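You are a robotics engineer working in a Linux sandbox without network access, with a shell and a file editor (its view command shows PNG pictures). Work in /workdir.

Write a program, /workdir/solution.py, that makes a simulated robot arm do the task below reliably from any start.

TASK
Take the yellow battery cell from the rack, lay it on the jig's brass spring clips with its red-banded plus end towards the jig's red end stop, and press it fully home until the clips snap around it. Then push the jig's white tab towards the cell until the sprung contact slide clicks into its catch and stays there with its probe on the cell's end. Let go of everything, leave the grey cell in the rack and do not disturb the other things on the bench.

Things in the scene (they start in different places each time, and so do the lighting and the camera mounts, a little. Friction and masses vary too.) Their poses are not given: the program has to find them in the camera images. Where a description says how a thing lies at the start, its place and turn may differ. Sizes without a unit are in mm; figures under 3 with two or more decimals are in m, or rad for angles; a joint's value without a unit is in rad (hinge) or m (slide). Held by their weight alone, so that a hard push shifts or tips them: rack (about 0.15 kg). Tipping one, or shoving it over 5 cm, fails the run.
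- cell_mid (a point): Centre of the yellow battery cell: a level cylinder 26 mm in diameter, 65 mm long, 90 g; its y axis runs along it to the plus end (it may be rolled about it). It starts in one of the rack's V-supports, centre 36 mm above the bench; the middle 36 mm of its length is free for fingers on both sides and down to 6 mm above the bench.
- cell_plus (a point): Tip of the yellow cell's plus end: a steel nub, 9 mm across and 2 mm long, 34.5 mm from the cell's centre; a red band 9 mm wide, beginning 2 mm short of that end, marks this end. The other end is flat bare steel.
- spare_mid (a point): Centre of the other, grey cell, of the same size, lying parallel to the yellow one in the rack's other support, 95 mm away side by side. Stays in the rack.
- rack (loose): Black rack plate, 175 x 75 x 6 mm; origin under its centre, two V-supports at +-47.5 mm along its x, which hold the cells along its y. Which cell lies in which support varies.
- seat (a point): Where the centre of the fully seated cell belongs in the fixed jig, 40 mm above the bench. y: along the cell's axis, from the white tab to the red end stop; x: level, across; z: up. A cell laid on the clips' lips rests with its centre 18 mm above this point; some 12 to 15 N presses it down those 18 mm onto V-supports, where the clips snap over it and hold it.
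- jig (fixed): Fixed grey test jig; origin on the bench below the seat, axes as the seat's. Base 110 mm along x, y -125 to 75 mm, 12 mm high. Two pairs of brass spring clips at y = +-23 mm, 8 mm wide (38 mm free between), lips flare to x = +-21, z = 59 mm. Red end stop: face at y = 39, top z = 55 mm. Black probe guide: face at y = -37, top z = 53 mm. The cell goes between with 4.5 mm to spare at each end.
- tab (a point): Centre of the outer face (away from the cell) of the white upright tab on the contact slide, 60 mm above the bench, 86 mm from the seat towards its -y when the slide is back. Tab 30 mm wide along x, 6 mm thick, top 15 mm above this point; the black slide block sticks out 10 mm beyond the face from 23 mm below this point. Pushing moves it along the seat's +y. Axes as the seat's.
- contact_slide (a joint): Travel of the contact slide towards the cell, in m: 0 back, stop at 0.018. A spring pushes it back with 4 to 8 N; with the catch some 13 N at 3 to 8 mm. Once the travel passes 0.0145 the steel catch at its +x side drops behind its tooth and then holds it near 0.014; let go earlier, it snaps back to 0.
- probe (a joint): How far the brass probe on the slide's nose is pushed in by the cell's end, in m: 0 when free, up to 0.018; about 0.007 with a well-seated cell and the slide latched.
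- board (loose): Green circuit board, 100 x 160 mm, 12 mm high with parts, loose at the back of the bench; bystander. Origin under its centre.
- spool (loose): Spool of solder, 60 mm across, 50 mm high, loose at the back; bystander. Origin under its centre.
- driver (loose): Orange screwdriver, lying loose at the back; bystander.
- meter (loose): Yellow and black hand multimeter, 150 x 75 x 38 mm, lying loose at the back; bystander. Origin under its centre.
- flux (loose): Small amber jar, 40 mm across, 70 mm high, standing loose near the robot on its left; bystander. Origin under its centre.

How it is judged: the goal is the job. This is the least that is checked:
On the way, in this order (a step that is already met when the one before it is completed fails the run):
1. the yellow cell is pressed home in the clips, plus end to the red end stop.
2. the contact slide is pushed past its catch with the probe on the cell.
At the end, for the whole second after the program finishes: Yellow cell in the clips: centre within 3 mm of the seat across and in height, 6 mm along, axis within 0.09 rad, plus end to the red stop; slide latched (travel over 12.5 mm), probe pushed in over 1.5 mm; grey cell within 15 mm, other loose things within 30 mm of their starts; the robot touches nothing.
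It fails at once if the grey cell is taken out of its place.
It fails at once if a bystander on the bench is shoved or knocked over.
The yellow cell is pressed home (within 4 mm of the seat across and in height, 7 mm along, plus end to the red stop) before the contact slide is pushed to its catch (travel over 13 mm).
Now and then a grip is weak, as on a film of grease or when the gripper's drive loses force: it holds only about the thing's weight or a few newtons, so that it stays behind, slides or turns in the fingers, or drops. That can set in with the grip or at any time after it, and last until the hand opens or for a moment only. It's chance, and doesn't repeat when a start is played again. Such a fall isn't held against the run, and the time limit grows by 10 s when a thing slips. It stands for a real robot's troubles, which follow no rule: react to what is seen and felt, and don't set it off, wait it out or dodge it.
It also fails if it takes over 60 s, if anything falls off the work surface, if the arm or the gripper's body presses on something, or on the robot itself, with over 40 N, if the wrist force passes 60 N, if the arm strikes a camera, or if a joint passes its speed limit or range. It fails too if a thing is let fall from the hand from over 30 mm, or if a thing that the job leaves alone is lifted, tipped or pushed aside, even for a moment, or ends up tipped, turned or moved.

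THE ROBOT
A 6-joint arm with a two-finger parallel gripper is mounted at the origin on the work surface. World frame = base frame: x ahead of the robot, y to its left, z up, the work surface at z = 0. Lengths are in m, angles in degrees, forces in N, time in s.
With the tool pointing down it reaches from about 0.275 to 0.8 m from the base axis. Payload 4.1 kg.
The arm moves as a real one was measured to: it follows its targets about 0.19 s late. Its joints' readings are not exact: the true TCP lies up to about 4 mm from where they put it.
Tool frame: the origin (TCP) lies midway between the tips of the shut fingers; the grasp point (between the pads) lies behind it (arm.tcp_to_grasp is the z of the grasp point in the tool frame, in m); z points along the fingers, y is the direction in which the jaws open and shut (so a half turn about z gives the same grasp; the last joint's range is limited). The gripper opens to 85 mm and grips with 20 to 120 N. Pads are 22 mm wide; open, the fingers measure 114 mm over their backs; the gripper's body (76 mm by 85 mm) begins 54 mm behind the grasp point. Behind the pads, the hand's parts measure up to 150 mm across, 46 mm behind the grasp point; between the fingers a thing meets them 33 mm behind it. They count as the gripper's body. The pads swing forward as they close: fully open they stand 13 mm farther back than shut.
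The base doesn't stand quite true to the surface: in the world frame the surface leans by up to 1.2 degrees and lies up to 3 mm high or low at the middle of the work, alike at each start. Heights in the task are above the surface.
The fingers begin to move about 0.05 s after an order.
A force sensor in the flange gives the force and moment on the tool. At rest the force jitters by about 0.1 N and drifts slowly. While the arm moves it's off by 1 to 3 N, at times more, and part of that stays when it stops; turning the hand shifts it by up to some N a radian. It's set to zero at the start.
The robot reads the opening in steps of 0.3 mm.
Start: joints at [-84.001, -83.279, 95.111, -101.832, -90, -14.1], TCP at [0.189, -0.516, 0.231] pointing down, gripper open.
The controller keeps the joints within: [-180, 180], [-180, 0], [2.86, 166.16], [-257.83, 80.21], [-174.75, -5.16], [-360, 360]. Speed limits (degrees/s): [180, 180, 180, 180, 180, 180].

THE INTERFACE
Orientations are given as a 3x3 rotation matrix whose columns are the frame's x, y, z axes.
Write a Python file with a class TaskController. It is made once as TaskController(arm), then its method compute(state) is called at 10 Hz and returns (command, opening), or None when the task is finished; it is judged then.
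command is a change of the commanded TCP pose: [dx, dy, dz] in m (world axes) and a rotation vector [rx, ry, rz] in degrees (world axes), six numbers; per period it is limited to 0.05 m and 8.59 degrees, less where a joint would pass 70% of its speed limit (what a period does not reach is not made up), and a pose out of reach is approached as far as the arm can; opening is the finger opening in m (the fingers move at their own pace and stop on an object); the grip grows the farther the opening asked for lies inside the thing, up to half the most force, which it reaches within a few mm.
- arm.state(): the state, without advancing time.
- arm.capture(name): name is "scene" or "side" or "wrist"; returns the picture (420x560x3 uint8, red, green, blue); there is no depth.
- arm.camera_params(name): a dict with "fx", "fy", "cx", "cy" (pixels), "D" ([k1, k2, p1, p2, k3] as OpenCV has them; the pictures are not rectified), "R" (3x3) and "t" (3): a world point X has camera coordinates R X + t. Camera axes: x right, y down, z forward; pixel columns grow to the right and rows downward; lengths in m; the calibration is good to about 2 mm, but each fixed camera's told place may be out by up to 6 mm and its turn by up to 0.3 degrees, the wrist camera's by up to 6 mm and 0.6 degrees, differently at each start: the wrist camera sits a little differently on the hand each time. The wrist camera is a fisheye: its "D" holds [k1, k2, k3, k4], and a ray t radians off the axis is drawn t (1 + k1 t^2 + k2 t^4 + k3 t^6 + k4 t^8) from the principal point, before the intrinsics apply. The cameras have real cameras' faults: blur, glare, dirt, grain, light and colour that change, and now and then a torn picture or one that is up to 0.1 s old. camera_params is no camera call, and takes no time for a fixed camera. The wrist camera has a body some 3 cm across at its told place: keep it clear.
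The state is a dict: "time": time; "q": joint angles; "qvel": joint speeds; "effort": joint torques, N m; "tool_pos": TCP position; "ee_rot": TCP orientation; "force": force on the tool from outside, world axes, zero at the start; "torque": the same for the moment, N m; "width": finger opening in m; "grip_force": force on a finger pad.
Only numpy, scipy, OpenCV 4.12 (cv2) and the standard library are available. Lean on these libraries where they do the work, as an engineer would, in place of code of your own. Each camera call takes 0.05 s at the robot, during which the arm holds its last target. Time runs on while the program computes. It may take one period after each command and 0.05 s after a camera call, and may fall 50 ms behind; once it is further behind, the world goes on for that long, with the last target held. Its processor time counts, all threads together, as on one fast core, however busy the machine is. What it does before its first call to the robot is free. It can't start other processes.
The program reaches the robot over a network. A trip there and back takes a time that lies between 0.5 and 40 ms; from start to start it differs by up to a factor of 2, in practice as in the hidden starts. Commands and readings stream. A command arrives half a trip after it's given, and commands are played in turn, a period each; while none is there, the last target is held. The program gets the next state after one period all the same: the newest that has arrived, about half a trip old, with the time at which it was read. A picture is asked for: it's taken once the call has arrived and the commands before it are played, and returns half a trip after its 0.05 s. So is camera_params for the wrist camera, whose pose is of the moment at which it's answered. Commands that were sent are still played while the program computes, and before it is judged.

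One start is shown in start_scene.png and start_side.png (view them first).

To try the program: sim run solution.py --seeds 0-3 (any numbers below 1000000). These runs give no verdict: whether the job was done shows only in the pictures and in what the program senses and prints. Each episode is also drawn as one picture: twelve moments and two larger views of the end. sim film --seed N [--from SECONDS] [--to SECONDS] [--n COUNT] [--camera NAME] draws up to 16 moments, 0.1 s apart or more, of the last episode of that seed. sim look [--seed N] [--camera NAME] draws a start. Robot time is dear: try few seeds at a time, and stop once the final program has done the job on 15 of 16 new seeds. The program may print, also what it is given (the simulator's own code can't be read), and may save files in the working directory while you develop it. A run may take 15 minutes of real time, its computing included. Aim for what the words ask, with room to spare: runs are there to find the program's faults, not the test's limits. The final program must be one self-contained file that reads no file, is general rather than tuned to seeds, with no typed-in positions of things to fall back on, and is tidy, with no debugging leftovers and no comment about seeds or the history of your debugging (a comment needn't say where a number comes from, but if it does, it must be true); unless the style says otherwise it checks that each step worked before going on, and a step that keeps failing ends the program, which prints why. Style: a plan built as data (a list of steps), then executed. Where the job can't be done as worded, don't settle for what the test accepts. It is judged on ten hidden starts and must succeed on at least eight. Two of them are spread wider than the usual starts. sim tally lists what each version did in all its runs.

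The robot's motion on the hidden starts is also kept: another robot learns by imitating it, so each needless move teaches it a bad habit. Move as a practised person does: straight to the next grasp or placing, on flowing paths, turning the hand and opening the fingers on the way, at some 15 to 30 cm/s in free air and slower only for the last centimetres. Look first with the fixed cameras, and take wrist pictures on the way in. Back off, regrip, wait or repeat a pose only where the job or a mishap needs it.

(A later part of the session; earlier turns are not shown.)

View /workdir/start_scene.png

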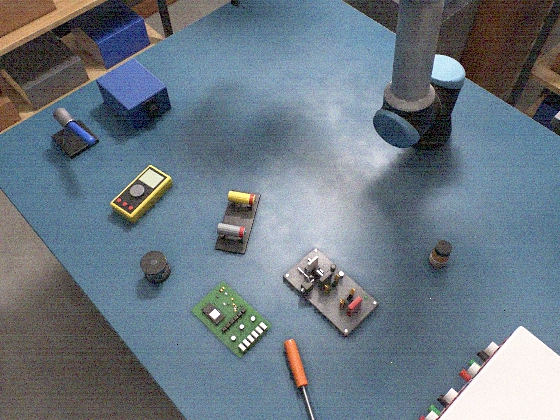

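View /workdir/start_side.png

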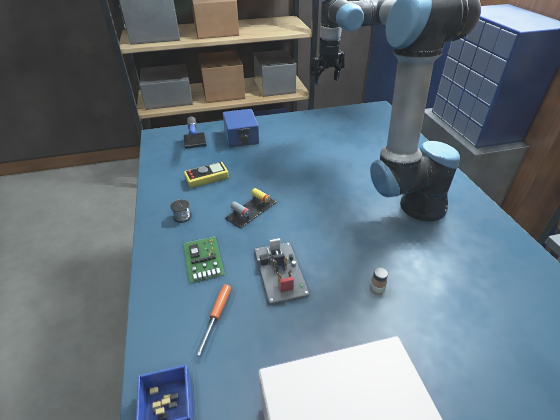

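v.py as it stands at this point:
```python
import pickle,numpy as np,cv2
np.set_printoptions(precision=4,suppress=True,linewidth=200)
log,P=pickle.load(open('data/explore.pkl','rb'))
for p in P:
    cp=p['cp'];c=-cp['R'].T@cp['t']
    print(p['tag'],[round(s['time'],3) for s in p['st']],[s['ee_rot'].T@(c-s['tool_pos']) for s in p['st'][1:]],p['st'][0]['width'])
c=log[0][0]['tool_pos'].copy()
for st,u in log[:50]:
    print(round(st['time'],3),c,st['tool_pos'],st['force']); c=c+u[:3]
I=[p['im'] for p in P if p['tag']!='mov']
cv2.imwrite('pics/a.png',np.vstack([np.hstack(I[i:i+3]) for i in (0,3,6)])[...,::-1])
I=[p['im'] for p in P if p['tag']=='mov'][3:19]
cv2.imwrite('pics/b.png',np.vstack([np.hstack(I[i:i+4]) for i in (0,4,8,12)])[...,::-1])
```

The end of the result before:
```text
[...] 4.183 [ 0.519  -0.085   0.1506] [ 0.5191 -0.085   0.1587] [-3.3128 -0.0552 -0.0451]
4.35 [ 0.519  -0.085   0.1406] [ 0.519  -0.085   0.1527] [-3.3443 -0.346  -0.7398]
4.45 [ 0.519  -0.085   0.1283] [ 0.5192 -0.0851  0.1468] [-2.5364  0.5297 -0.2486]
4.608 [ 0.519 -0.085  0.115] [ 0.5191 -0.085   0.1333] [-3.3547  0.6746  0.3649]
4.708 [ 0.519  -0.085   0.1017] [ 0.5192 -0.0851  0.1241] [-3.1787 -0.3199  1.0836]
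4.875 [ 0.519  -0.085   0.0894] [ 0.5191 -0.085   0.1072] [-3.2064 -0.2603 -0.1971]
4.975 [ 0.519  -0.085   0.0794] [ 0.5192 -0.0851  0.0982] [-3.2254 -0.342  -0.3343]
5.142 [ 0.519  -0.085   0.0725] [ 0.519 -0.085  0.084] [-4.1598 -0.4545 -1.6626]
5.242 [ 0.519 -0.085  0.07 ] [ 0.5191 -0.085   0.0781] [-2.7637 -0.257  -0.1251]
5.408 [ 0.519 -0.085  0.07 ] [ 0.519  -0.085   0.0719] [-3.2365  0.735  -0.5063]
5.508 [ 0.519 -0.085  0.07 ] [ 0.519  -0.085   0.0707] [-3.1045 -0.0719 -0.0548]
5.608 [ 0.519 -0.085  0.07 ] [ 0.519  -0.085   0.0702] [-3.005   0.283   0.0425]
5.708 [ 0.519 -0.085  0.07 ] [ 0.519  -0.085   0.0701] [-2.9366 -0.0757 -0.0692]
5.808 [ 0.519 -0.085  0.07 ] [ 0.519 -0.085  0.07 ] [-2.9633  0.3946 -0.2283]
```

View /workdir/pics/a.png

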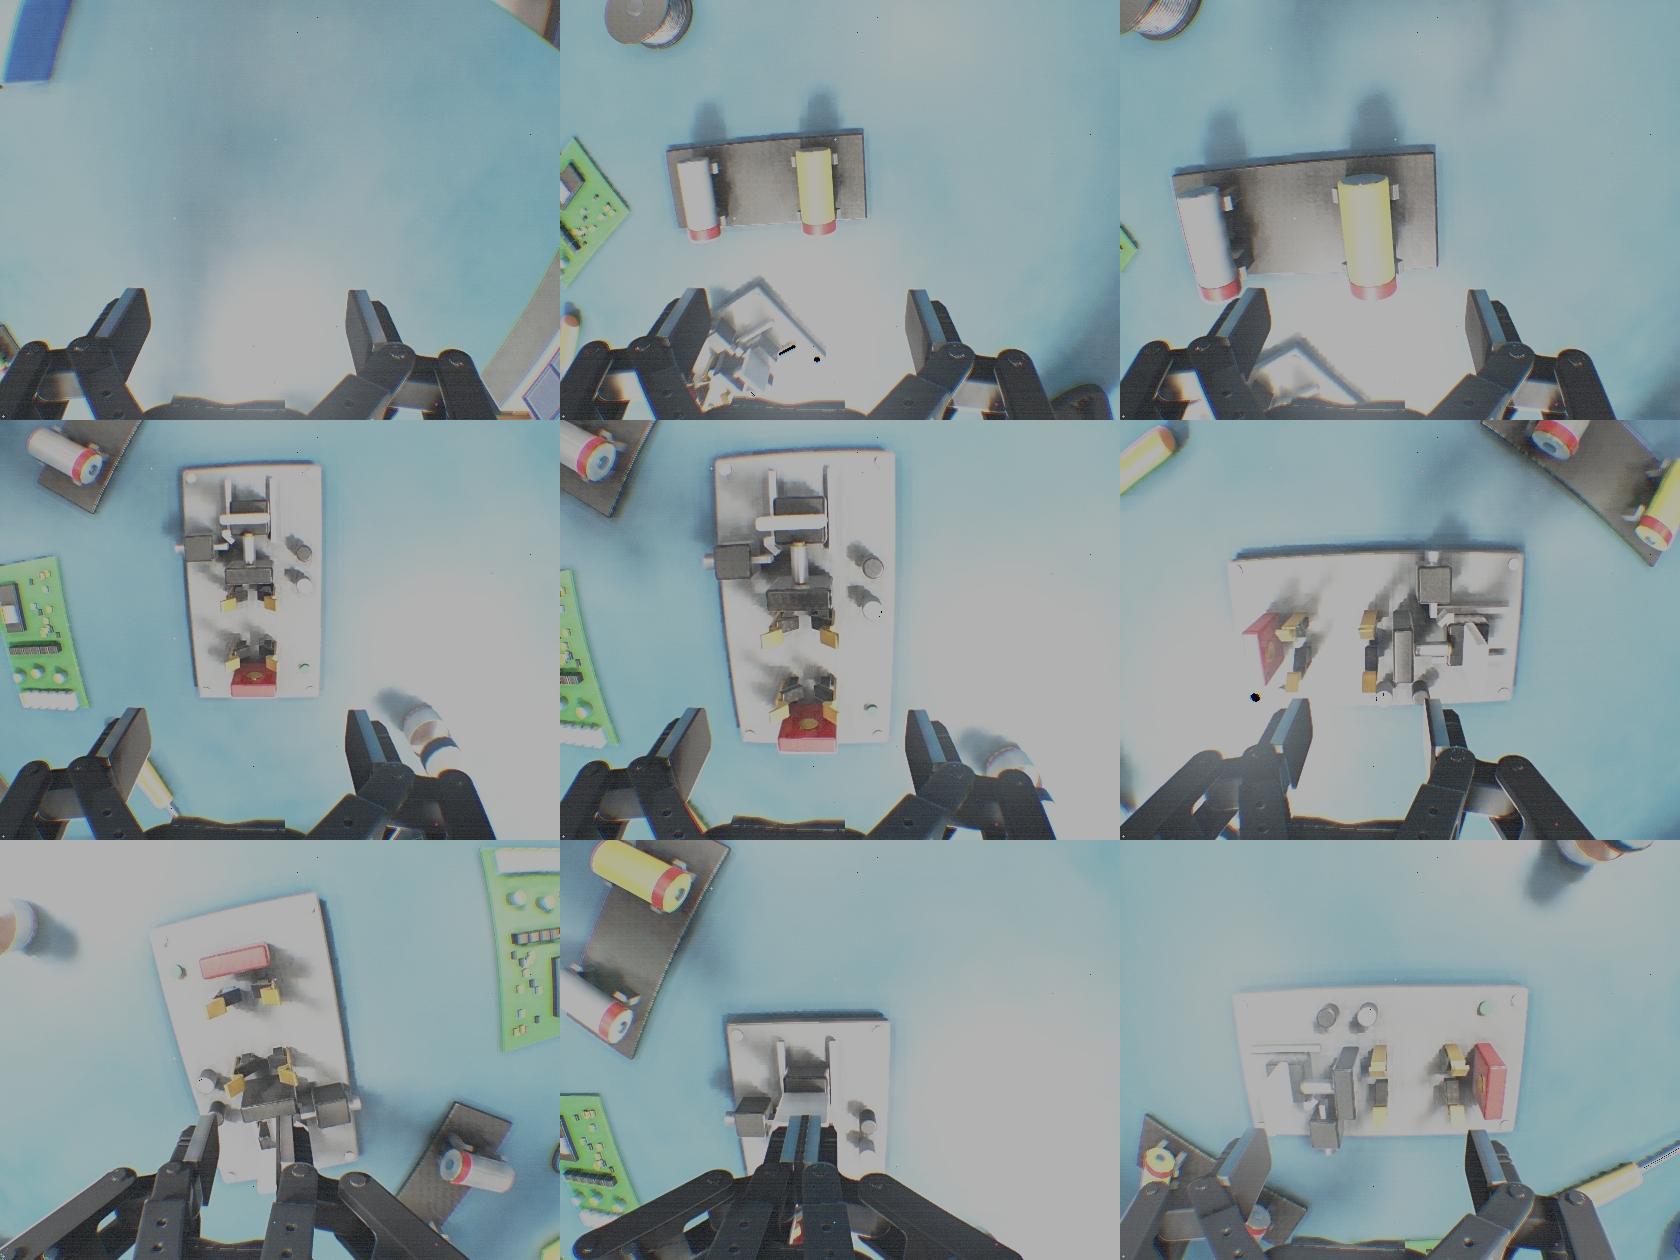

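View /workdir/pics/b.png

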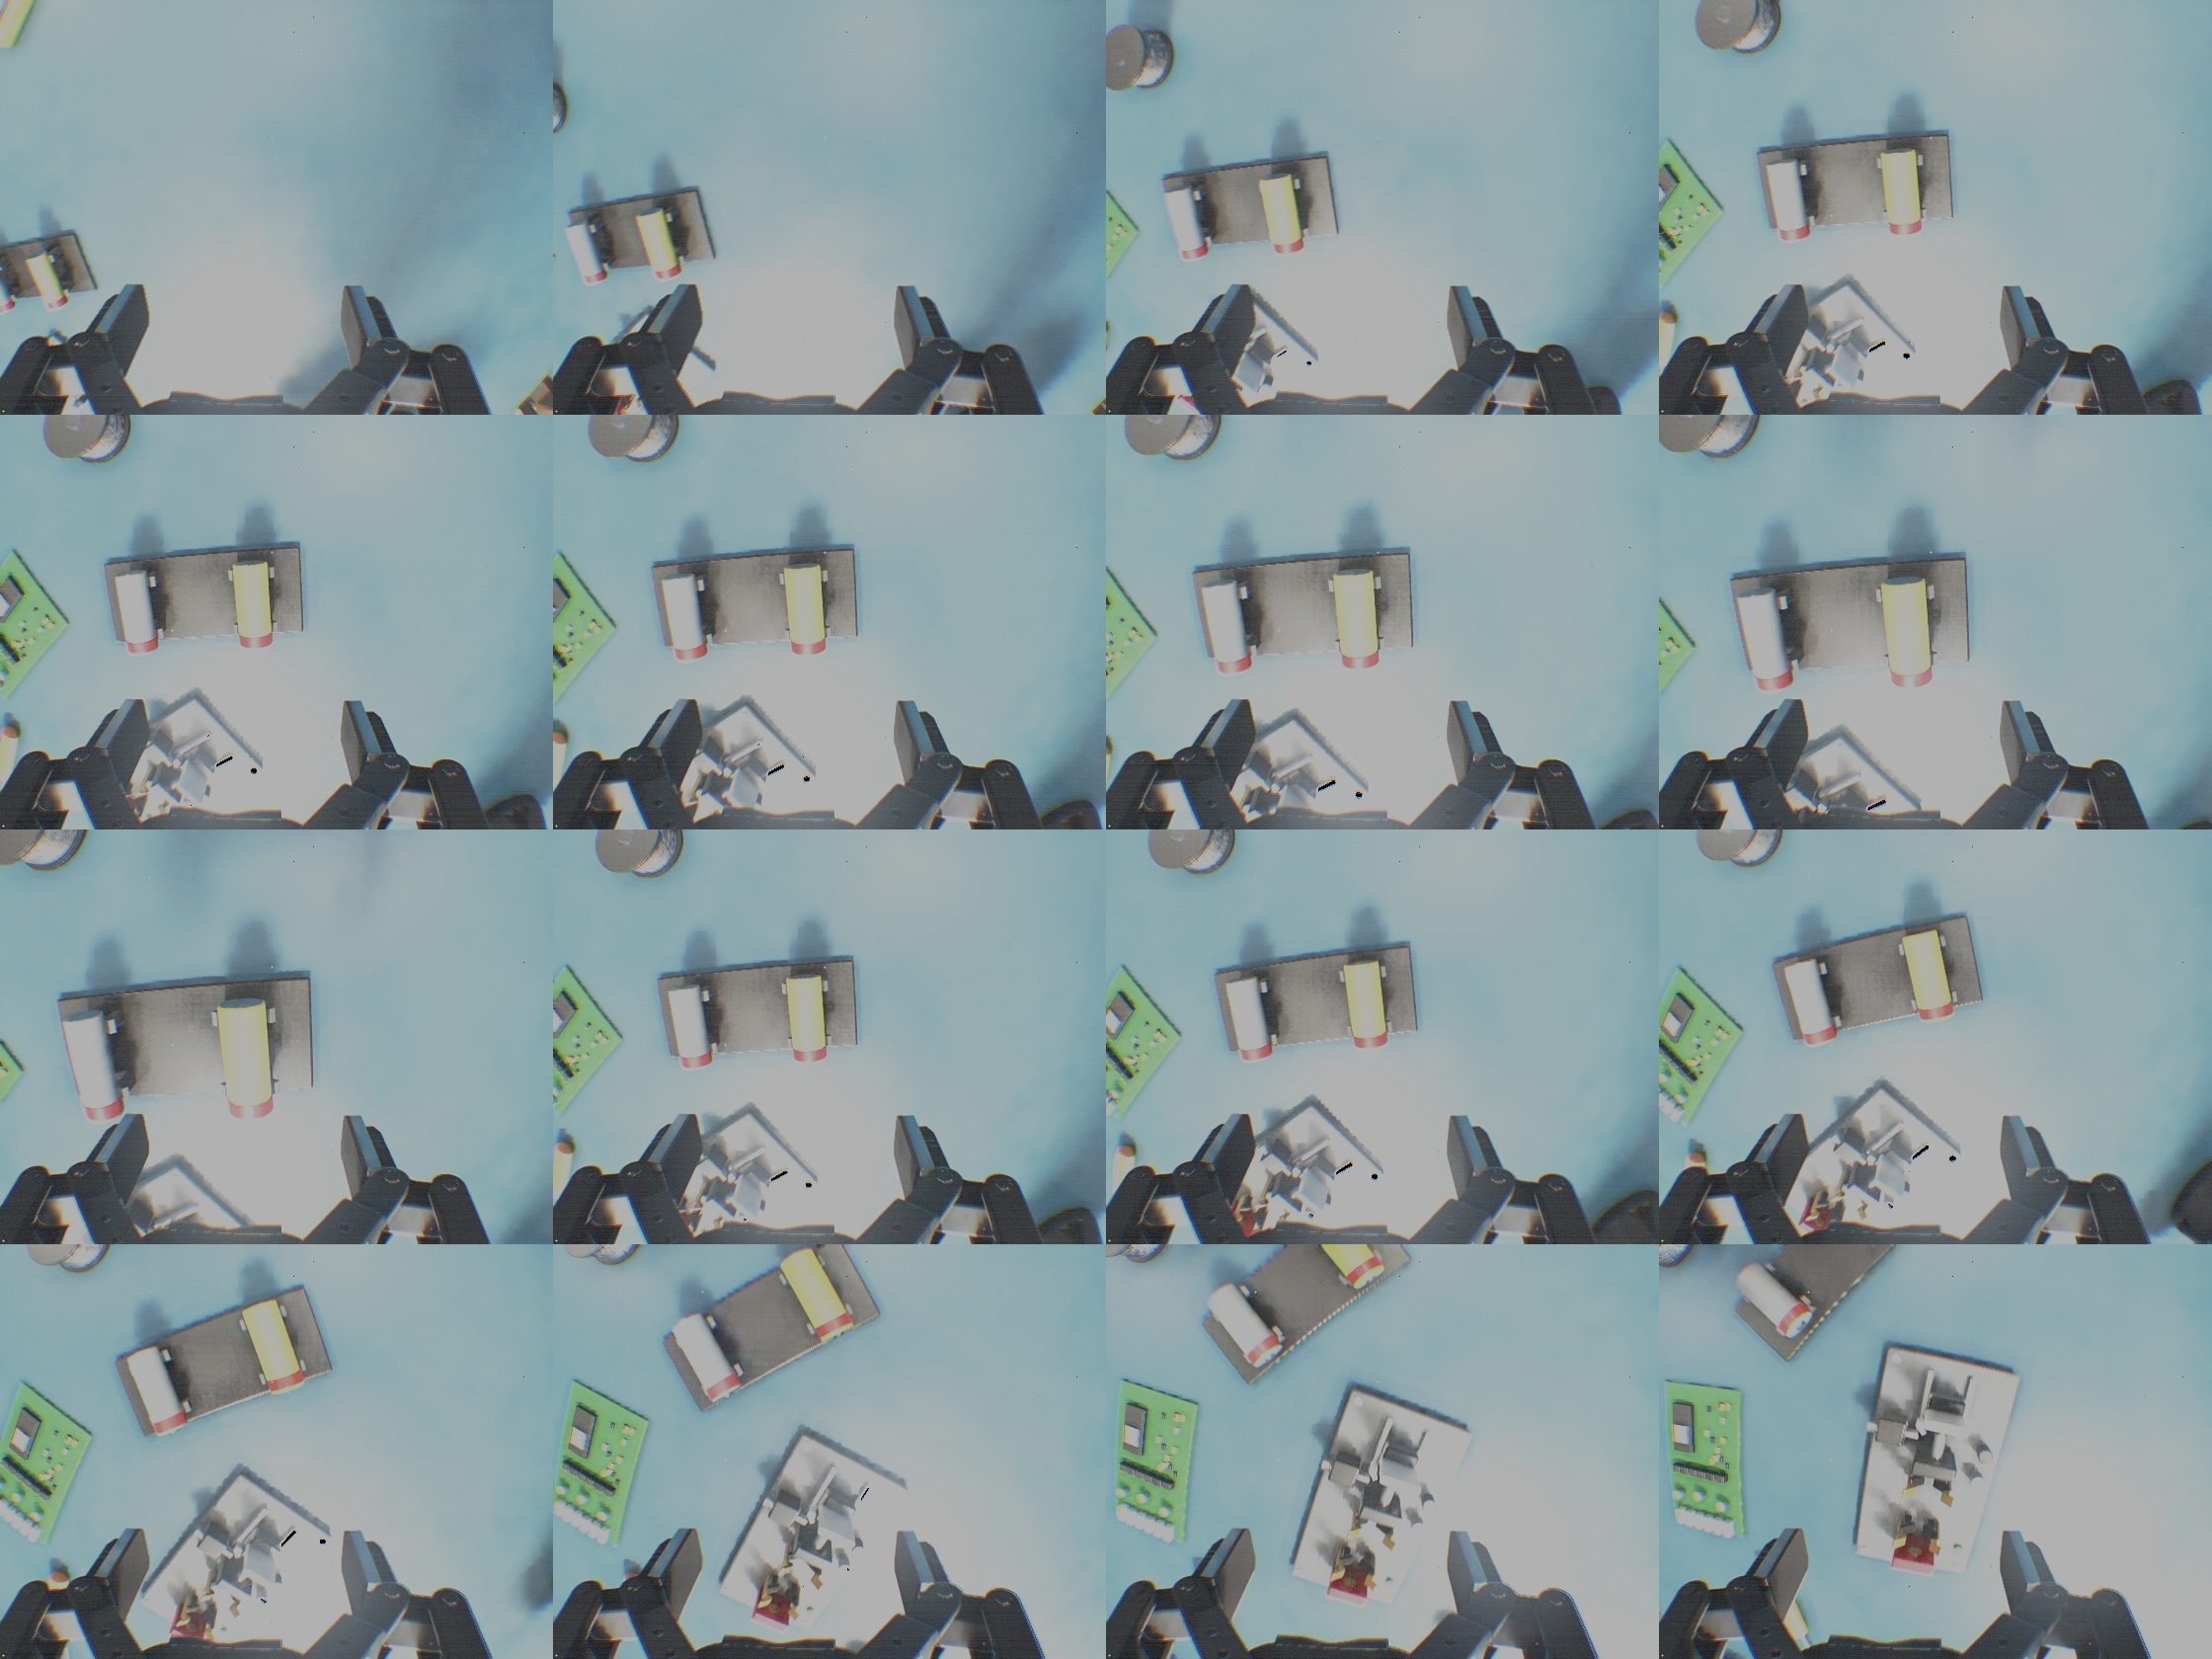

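```bash
cd /workdir; cat > v.py <<'E'
import pickle,numpy as np,cv2
log,P=pickle.load(open('data/explore.pkl','rb'))
S={p['tag']:p['im'] for p in P}
def z(t,x,y,w,h,f): return cv2.convertScaleAbs(cv2.resize(S[t][y:y+h,x:x+w],None,fx=f,fy=f,interpolation=cv2.INTER_CUBIC),alpha=1.6,beta=-30)[...,::-1]
cv2.imwrite('pics/a.png',np.vstack([np.hstack([z('jig_lo',100,20,320,320,3),z('jig_b',100,40,320,320,3)]),np.hstack([z('jig_a',100,110,320,200,3),z('jig_c',100,130,320,200,3)])]))
cv2.imwrite('pics/b.png',np.vstack([z('start',60,270,380,150,4),z('tab',60,260,380,160,4),z('cell_lo',20,130,380,180,4)]))
E
python v.py
```

View /workdir/pics/a.png

View /workdir/pics/b.png

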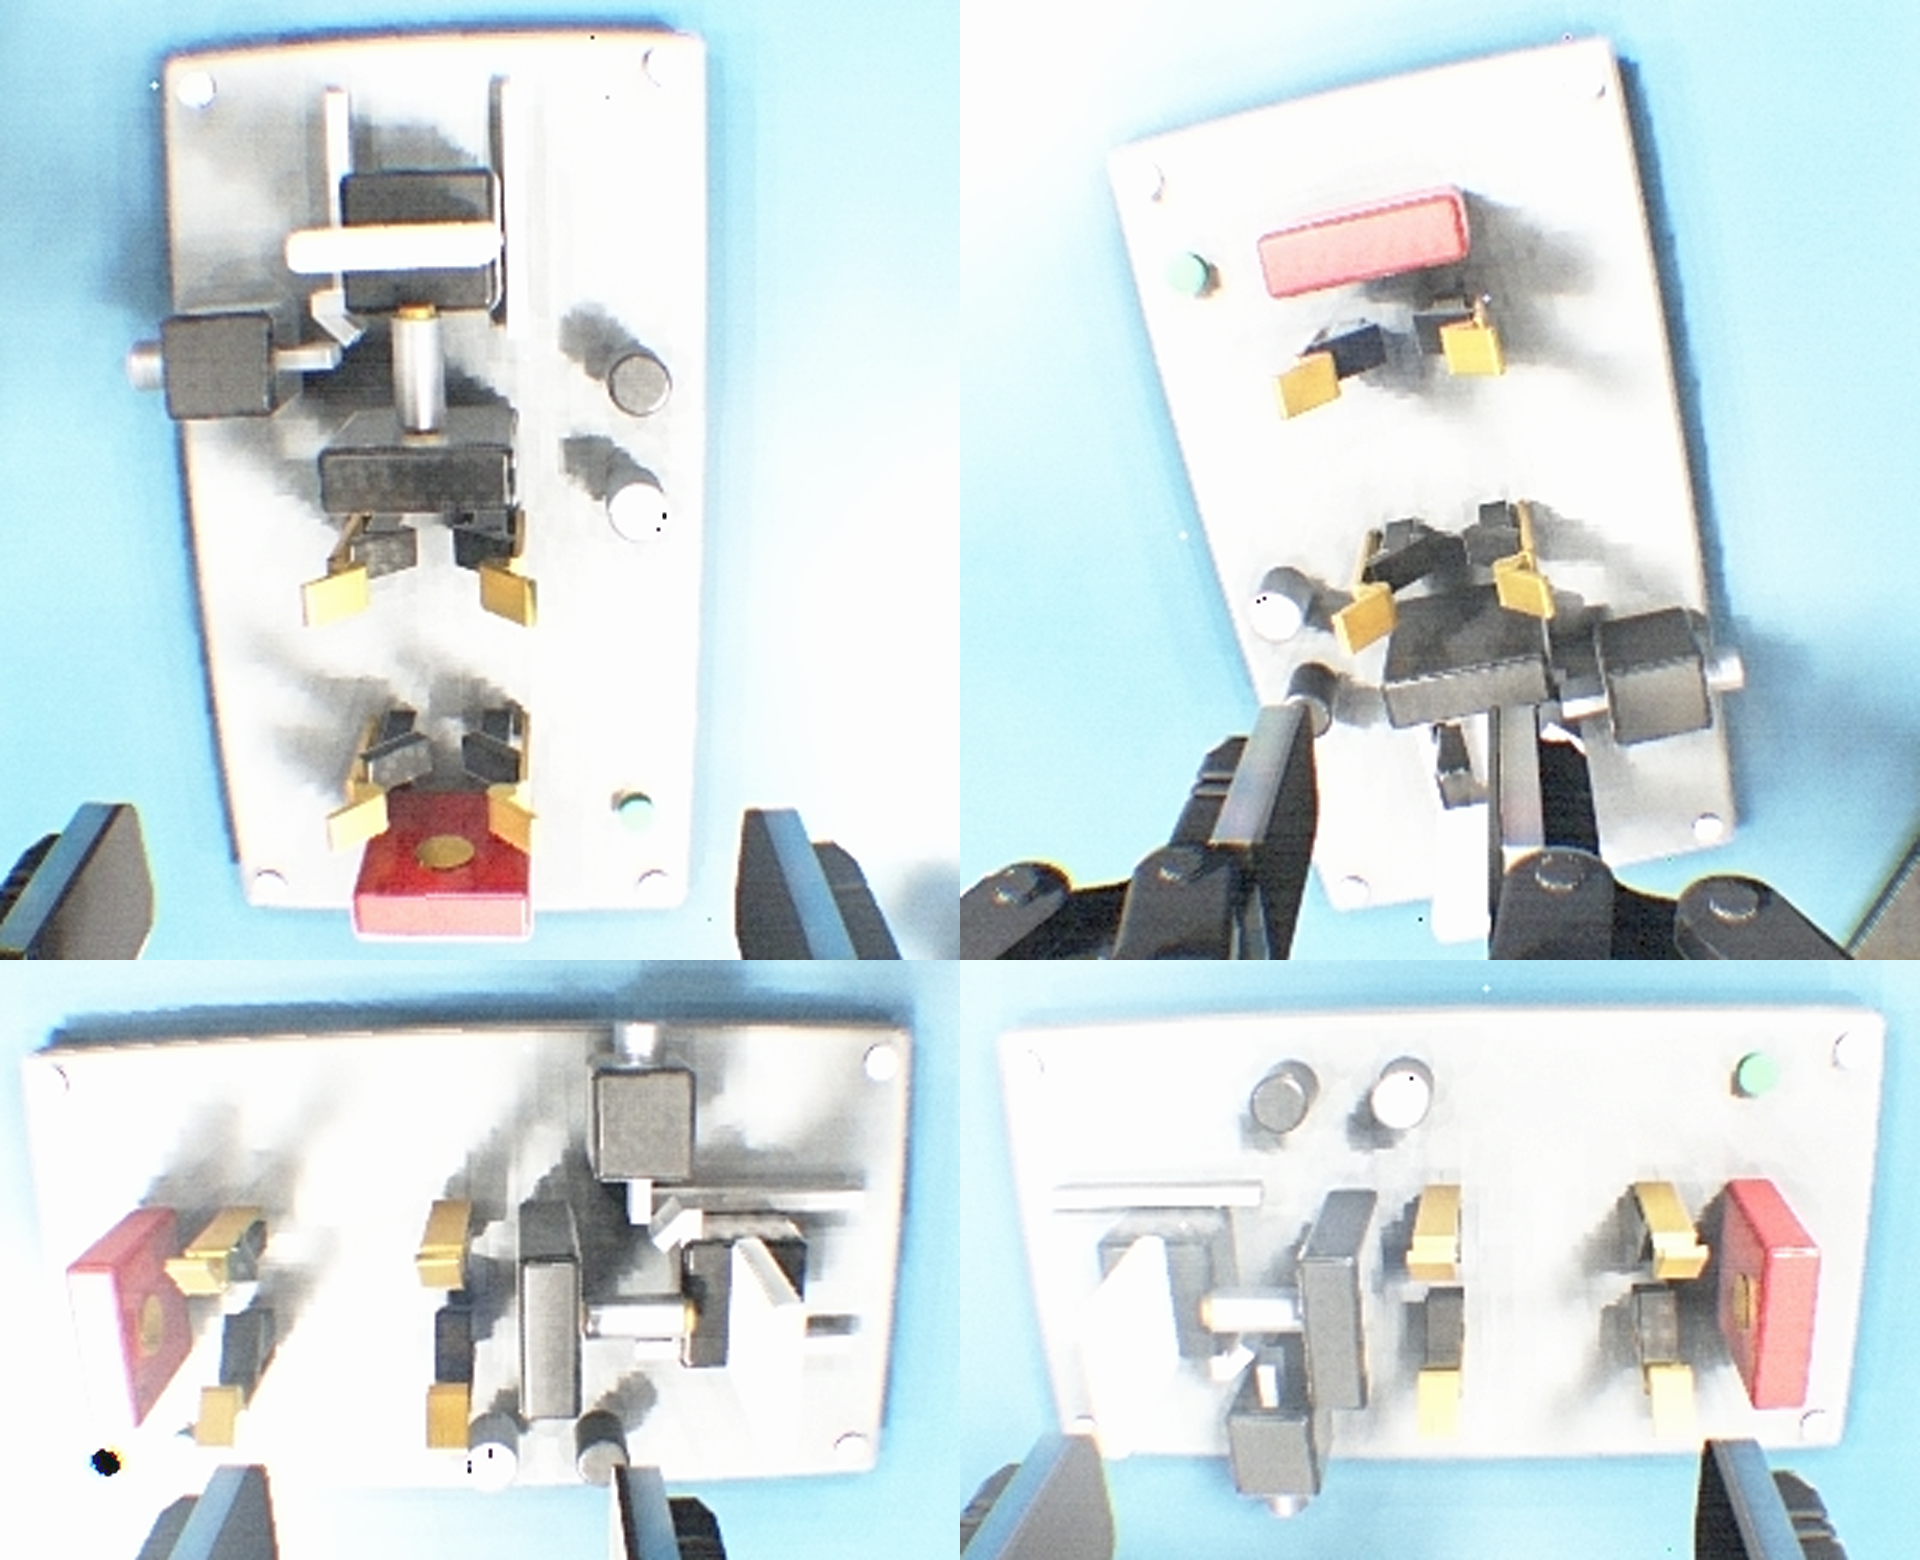

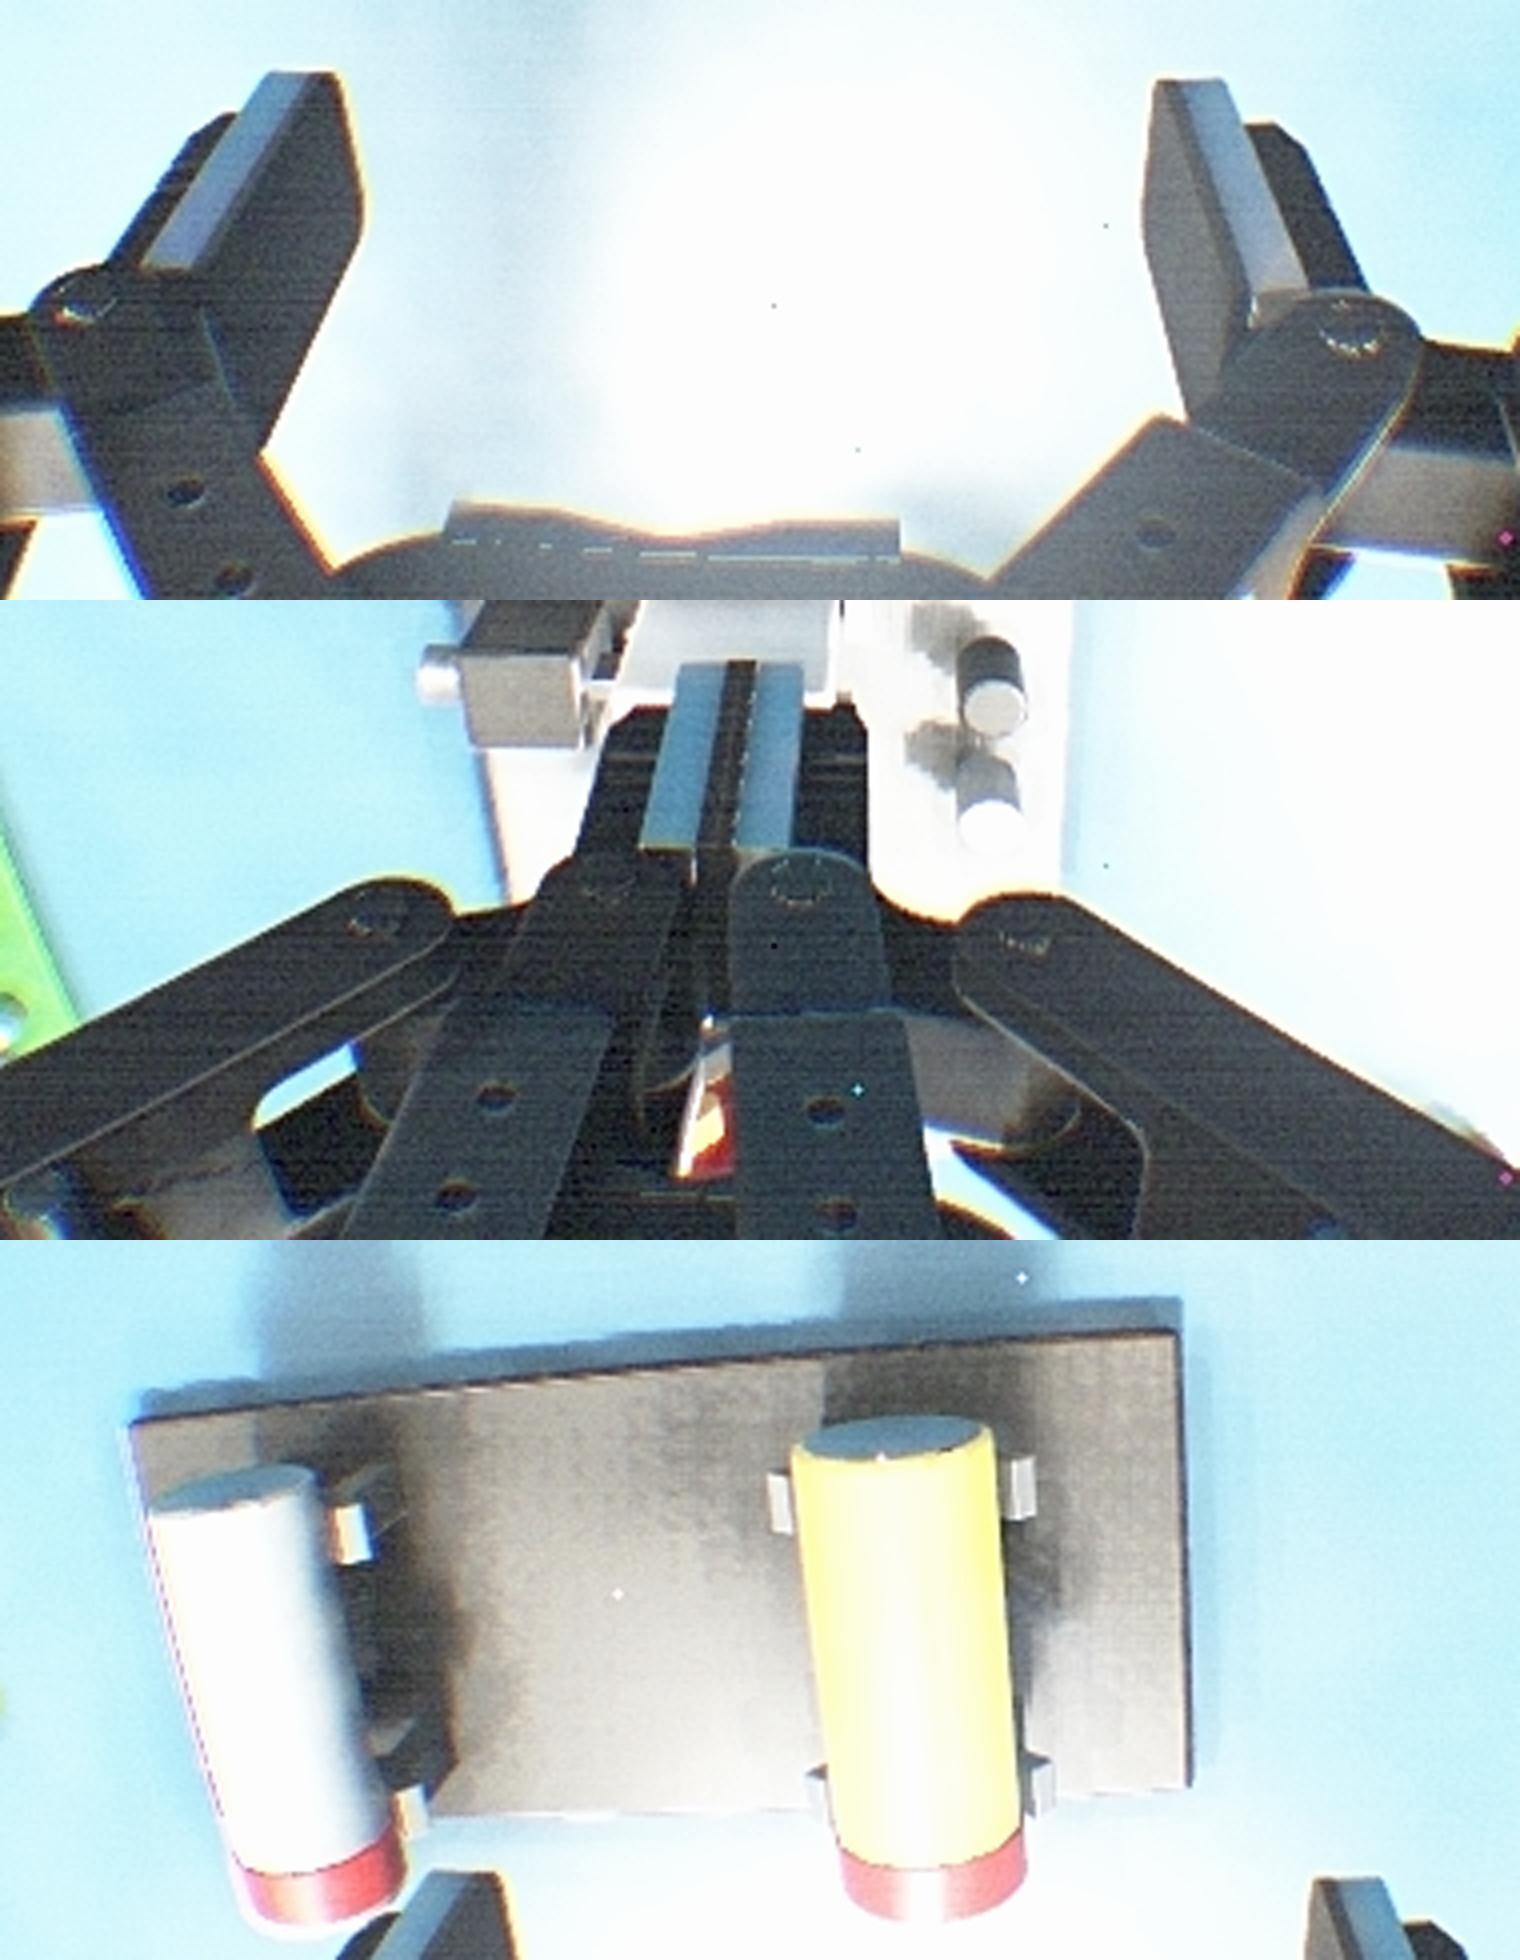

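```bash
cd /workdir; cat > ba.py <<'E'
import pickle,numpy as np
from scipy.optimize import least_squares
from scipy.spatial.transform import Rotation as Rot
np.set_printoptions(precision=2,suppress=True,linewidth=200)
log,P=pickle.load(open('data/explore.pkl','rb'));S={p['tag']:p for p in P}
O={('jig_lo',100,20,0,0,3):"55,-125,12:166,58;-55,-125,12:703,33;-55,75,12:688,905;55,75,12:246,905;w,39,55:354,899;-w,39,55:531,897;w,y2,55:355,940;-w,y2,55:530,938;g,y1,53:320,450;-g,y1,53:514,446;g,-37,53:322,514;-g,-37,53:514,509;15,-86,75:286,231;-15,-86,75:502,221;15,-80,75:286,274;-15,-80,75:502,263;x2,ya,h:162,315;x1,ya,h:272,311;x1,yb,h:275,415;x2,yb,h:168,419;b,-96,37:341,174;-b,-96,37:499,167;b,ye,37:345,311;-b,ye,37:499,307;lx,-27,lz:302,586;lx,-19,lz:305,628;-lx,-27,lz:535,585;-lx,-19,lz:536,627;lx,19,lz:328,820;lx,27,lz:332,853;xi,-27,zi:365,562;xi,-19,zi:369,604;-xi,-27,zi:481,562;-xi,-19,zi:482,603;px,pa,pz:640,384;px,pb,pz:637,512",
('jig_b',100,40,960,0,3):"-55,75,12:1108,150;55,75,12:1612,36;55,-125,12:1735,845;-55,-125,12:1335,912;-w,y2,55:1257,236;w,y2,55:1462,184;w,39,55:1470,250;-w,39,55:1270,298;-g,-37,53:1383,686;g,-37,53:1545,655;g,y1,53:1548,698;-g,y1,53:1390,728;x1,yb,h:1612,680;x2,yb,h:1705,664;x2,ya,h:1711,728;x1,ya,h:1622,745;px,pb,pz:1275,617;-lx,27,lz:1273,374;-lx,19,lz:1283,420;-xi,27,zi:1331,351;-xi,19,zi:1340,393",
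('jig_a',100,110,0,960,3):"55,75,12:22,1055;55,-125,12:908,1025;-55,-125,12:878,1468;w,y2,55:67,1272;w,39,55:116,1270;g,-37,53:523,1260;g,y1,53:580,1259;-g,y1,53:579,1417;-g,-37,53:525,1417;x2,yb,h:594,1069;x2,ya,h:695,1069;x1,ya,h:693,1179;x1,yb,h:597,1180",
('jig_c',100,130,960,960,3):"-55,-125,12:1000,1030;-55,75,12:1885,1010;55,75,12:1840,1444;-w,39,55:1768,1247;-w,y2,55:1819,1247;w,y2,55:1805,1406;w,39,55:1757,1408;-g,y1,53:1305,1252;-g,-37,53:1362,1251;g,-37,53:1366,1408;g,y1,53:1312,1408;px,pa,pz:1279,1104;px,pb,pz:1399,1100"}
F={('start',60,270,0,0,4):"pw,-po,tz:337,72;pw,-po-th,tz:272,71;-pw,-po,tz:366,215;pw,po,tz:1155,80;pw,po+th,tz:1224,80;-pw,po,tz:1141,228",('tab',60,260,0,600,4):"pw,-th,0:679,662;pw,th,0:803,662"}
D=dict(w=18,y2=49,g=16,y1=-47,x1=30,x2=48,ya=-72,yb=-54,h=40,b=14,ye=-72,lx=21,lz=59,xi=11,zi=49,px=-40,pa=-60,pb=-35,pz=30,pw=11,po=42.5,tz=-13,th=7.5)
def res(x):
    d=dict(zip(D,x[12:]));r=[]
    for G in (O,F):
      for (t,x0,y0,X0,Y0,f),s in G.items():
        cp=S[t]['cp'];st=S[t]['st'][2]
        Rm=st['ee_rot'].T@cp['R'].T@Rot.from_rotvec(np.radians(x[3:6])).as_matrix();c=st['ee_rot'].T@(-cp['R'].T@cp['t']-st['tool_pos'])*1e3+x[:3]
        for o in s.split(';'):
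            a,b=o.split(':');X=np.array(eval(a,d),float);U=eval(b)
            if G is O: X=st['ee_rot'].T@(Rot.from_euler('zxy',x[9:12],degrees=True).apply(X)+x[6:9]-st['tool_pos']*1e3)
            X=Rm.T@(X-c);rr=np.hypot(*X[:2]);th=np.arctan2(rr,X[2]);k=th*(1-.012*th*th)/rr
            r+=[cp['fx']*k*X[0]+cp['cx']-(x0+(U[0]-X0+.5)/f-.5),cp['fy']*k*X[1]+cp['cy']-(y0+(U[1]-Y0+.5)/f-.5)]
    return np.r_[r,x[:3]/8,x[3:6]]
s=least_squares(res,np.r_[np.zeros(6),502,158,0,-19.5,0,0,list(D.values())],loss='soft_l1')
print(s.x[:12],dict(zip(D,s.x[12:].round(1).tolist())),s.fun.std());print(s.fun)
E
python ba.py
```

```text
[  0.54  -2.28   2.56   0.51   0.35   0.32 507.13 158.46  -4.49 -18.75   0.65   0.3 ] {'w': 17.5, 'y2': 50.4, 'g': 16.4, 'y1': -48.4, 'x1': 27.6, 'x2': 48.6, 'ya': -71.5, 'yb': -52.8, 'h': 38.9, 'b': 14.0, 'ye': -70.7, 'lx': 19.6, 'lz': 60.8, 'xi': 10.3, 'zi': 49.2, 'px': -39.8, 'pa': -55.2, 'pb': -30.3, 'pz': 28.7, 'pw': 9.3, 'po': 42.3, 'tz': -13.3, 'th': 7.1} 0.9232028813628911
[-0.35 -0.2   1.   -0.1  -0.51  0.79  0.21  0.48 -0.25 -2.88 -0.42 -1.89  1.27 -1.5   0.29 -0.38  0.39  0.25 -0.12  0.06  1.16  0.38  0.36  0.86  0.9  -0.23 -2.34  0.06  1.45 -1.05 -2.06 -0.17 -0.54
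  1.31 -0.94  0.29  0.07 -0.57 -0.02 -0.29 -0.35 -0.38 -0.72 -0.27 -0.07  0.18  0.21 -0.18  0.35 -0.4   0.68  0.32 -0.2  -1.12 -0.26 -0.14 -0.22 -0.09 -0.09  0.9   0.59  0.33  0.22  0.43  0.46 -0.25
  0.61  0.29  0.09 -0.16  0.83 -0.32 -0.62  0.82  0.57 -0.09  1.32 -1.19 -0.46 -0.16 -0.26  0.14 -2.5   2.52 -0.64  2.04  0.42  0.48 -1.46 -2.39 -0.31 -2.22  2.16  0.26  0.83 -0.   -1.93 -1.87 -0.33
 -3.1   0.96  0.38 -0.84  1.1   0.43  0.22 -0.97  0.19 -0.53 -0.4  -0.11 -0.24  0.29 -0.16 -0.17 -1.35  1.74  0.59 -0.89  1.15 -1.   -2.13  0.37 -1.84 -2.19 -0.53 -0.48 -0.61  0.03  0.36 -1.55  0.8
  0.98  0.65  0.1   0.43  0.17 -0.45  0.12 -0.32 -0.83  0.78  0.44  1.13  0.44  0.79 -0.72  0.12  1.48 -0.32  0.34  0.3  -1.76  0.49 -1.65  1.22 -0.77  1.38  1.54 -0.14  0.81 -0.25  0.18  0.05  0.74
  0.41 -0.4   0.47  0.69 -0.11 -0.31  0.5   0.2   0.09 -0.16 -0.56 -0.12 -0.32  0.22 -0.05  1.77  0.13  0.07 -0.28  0.32  0.51  0.35  0.32]
```

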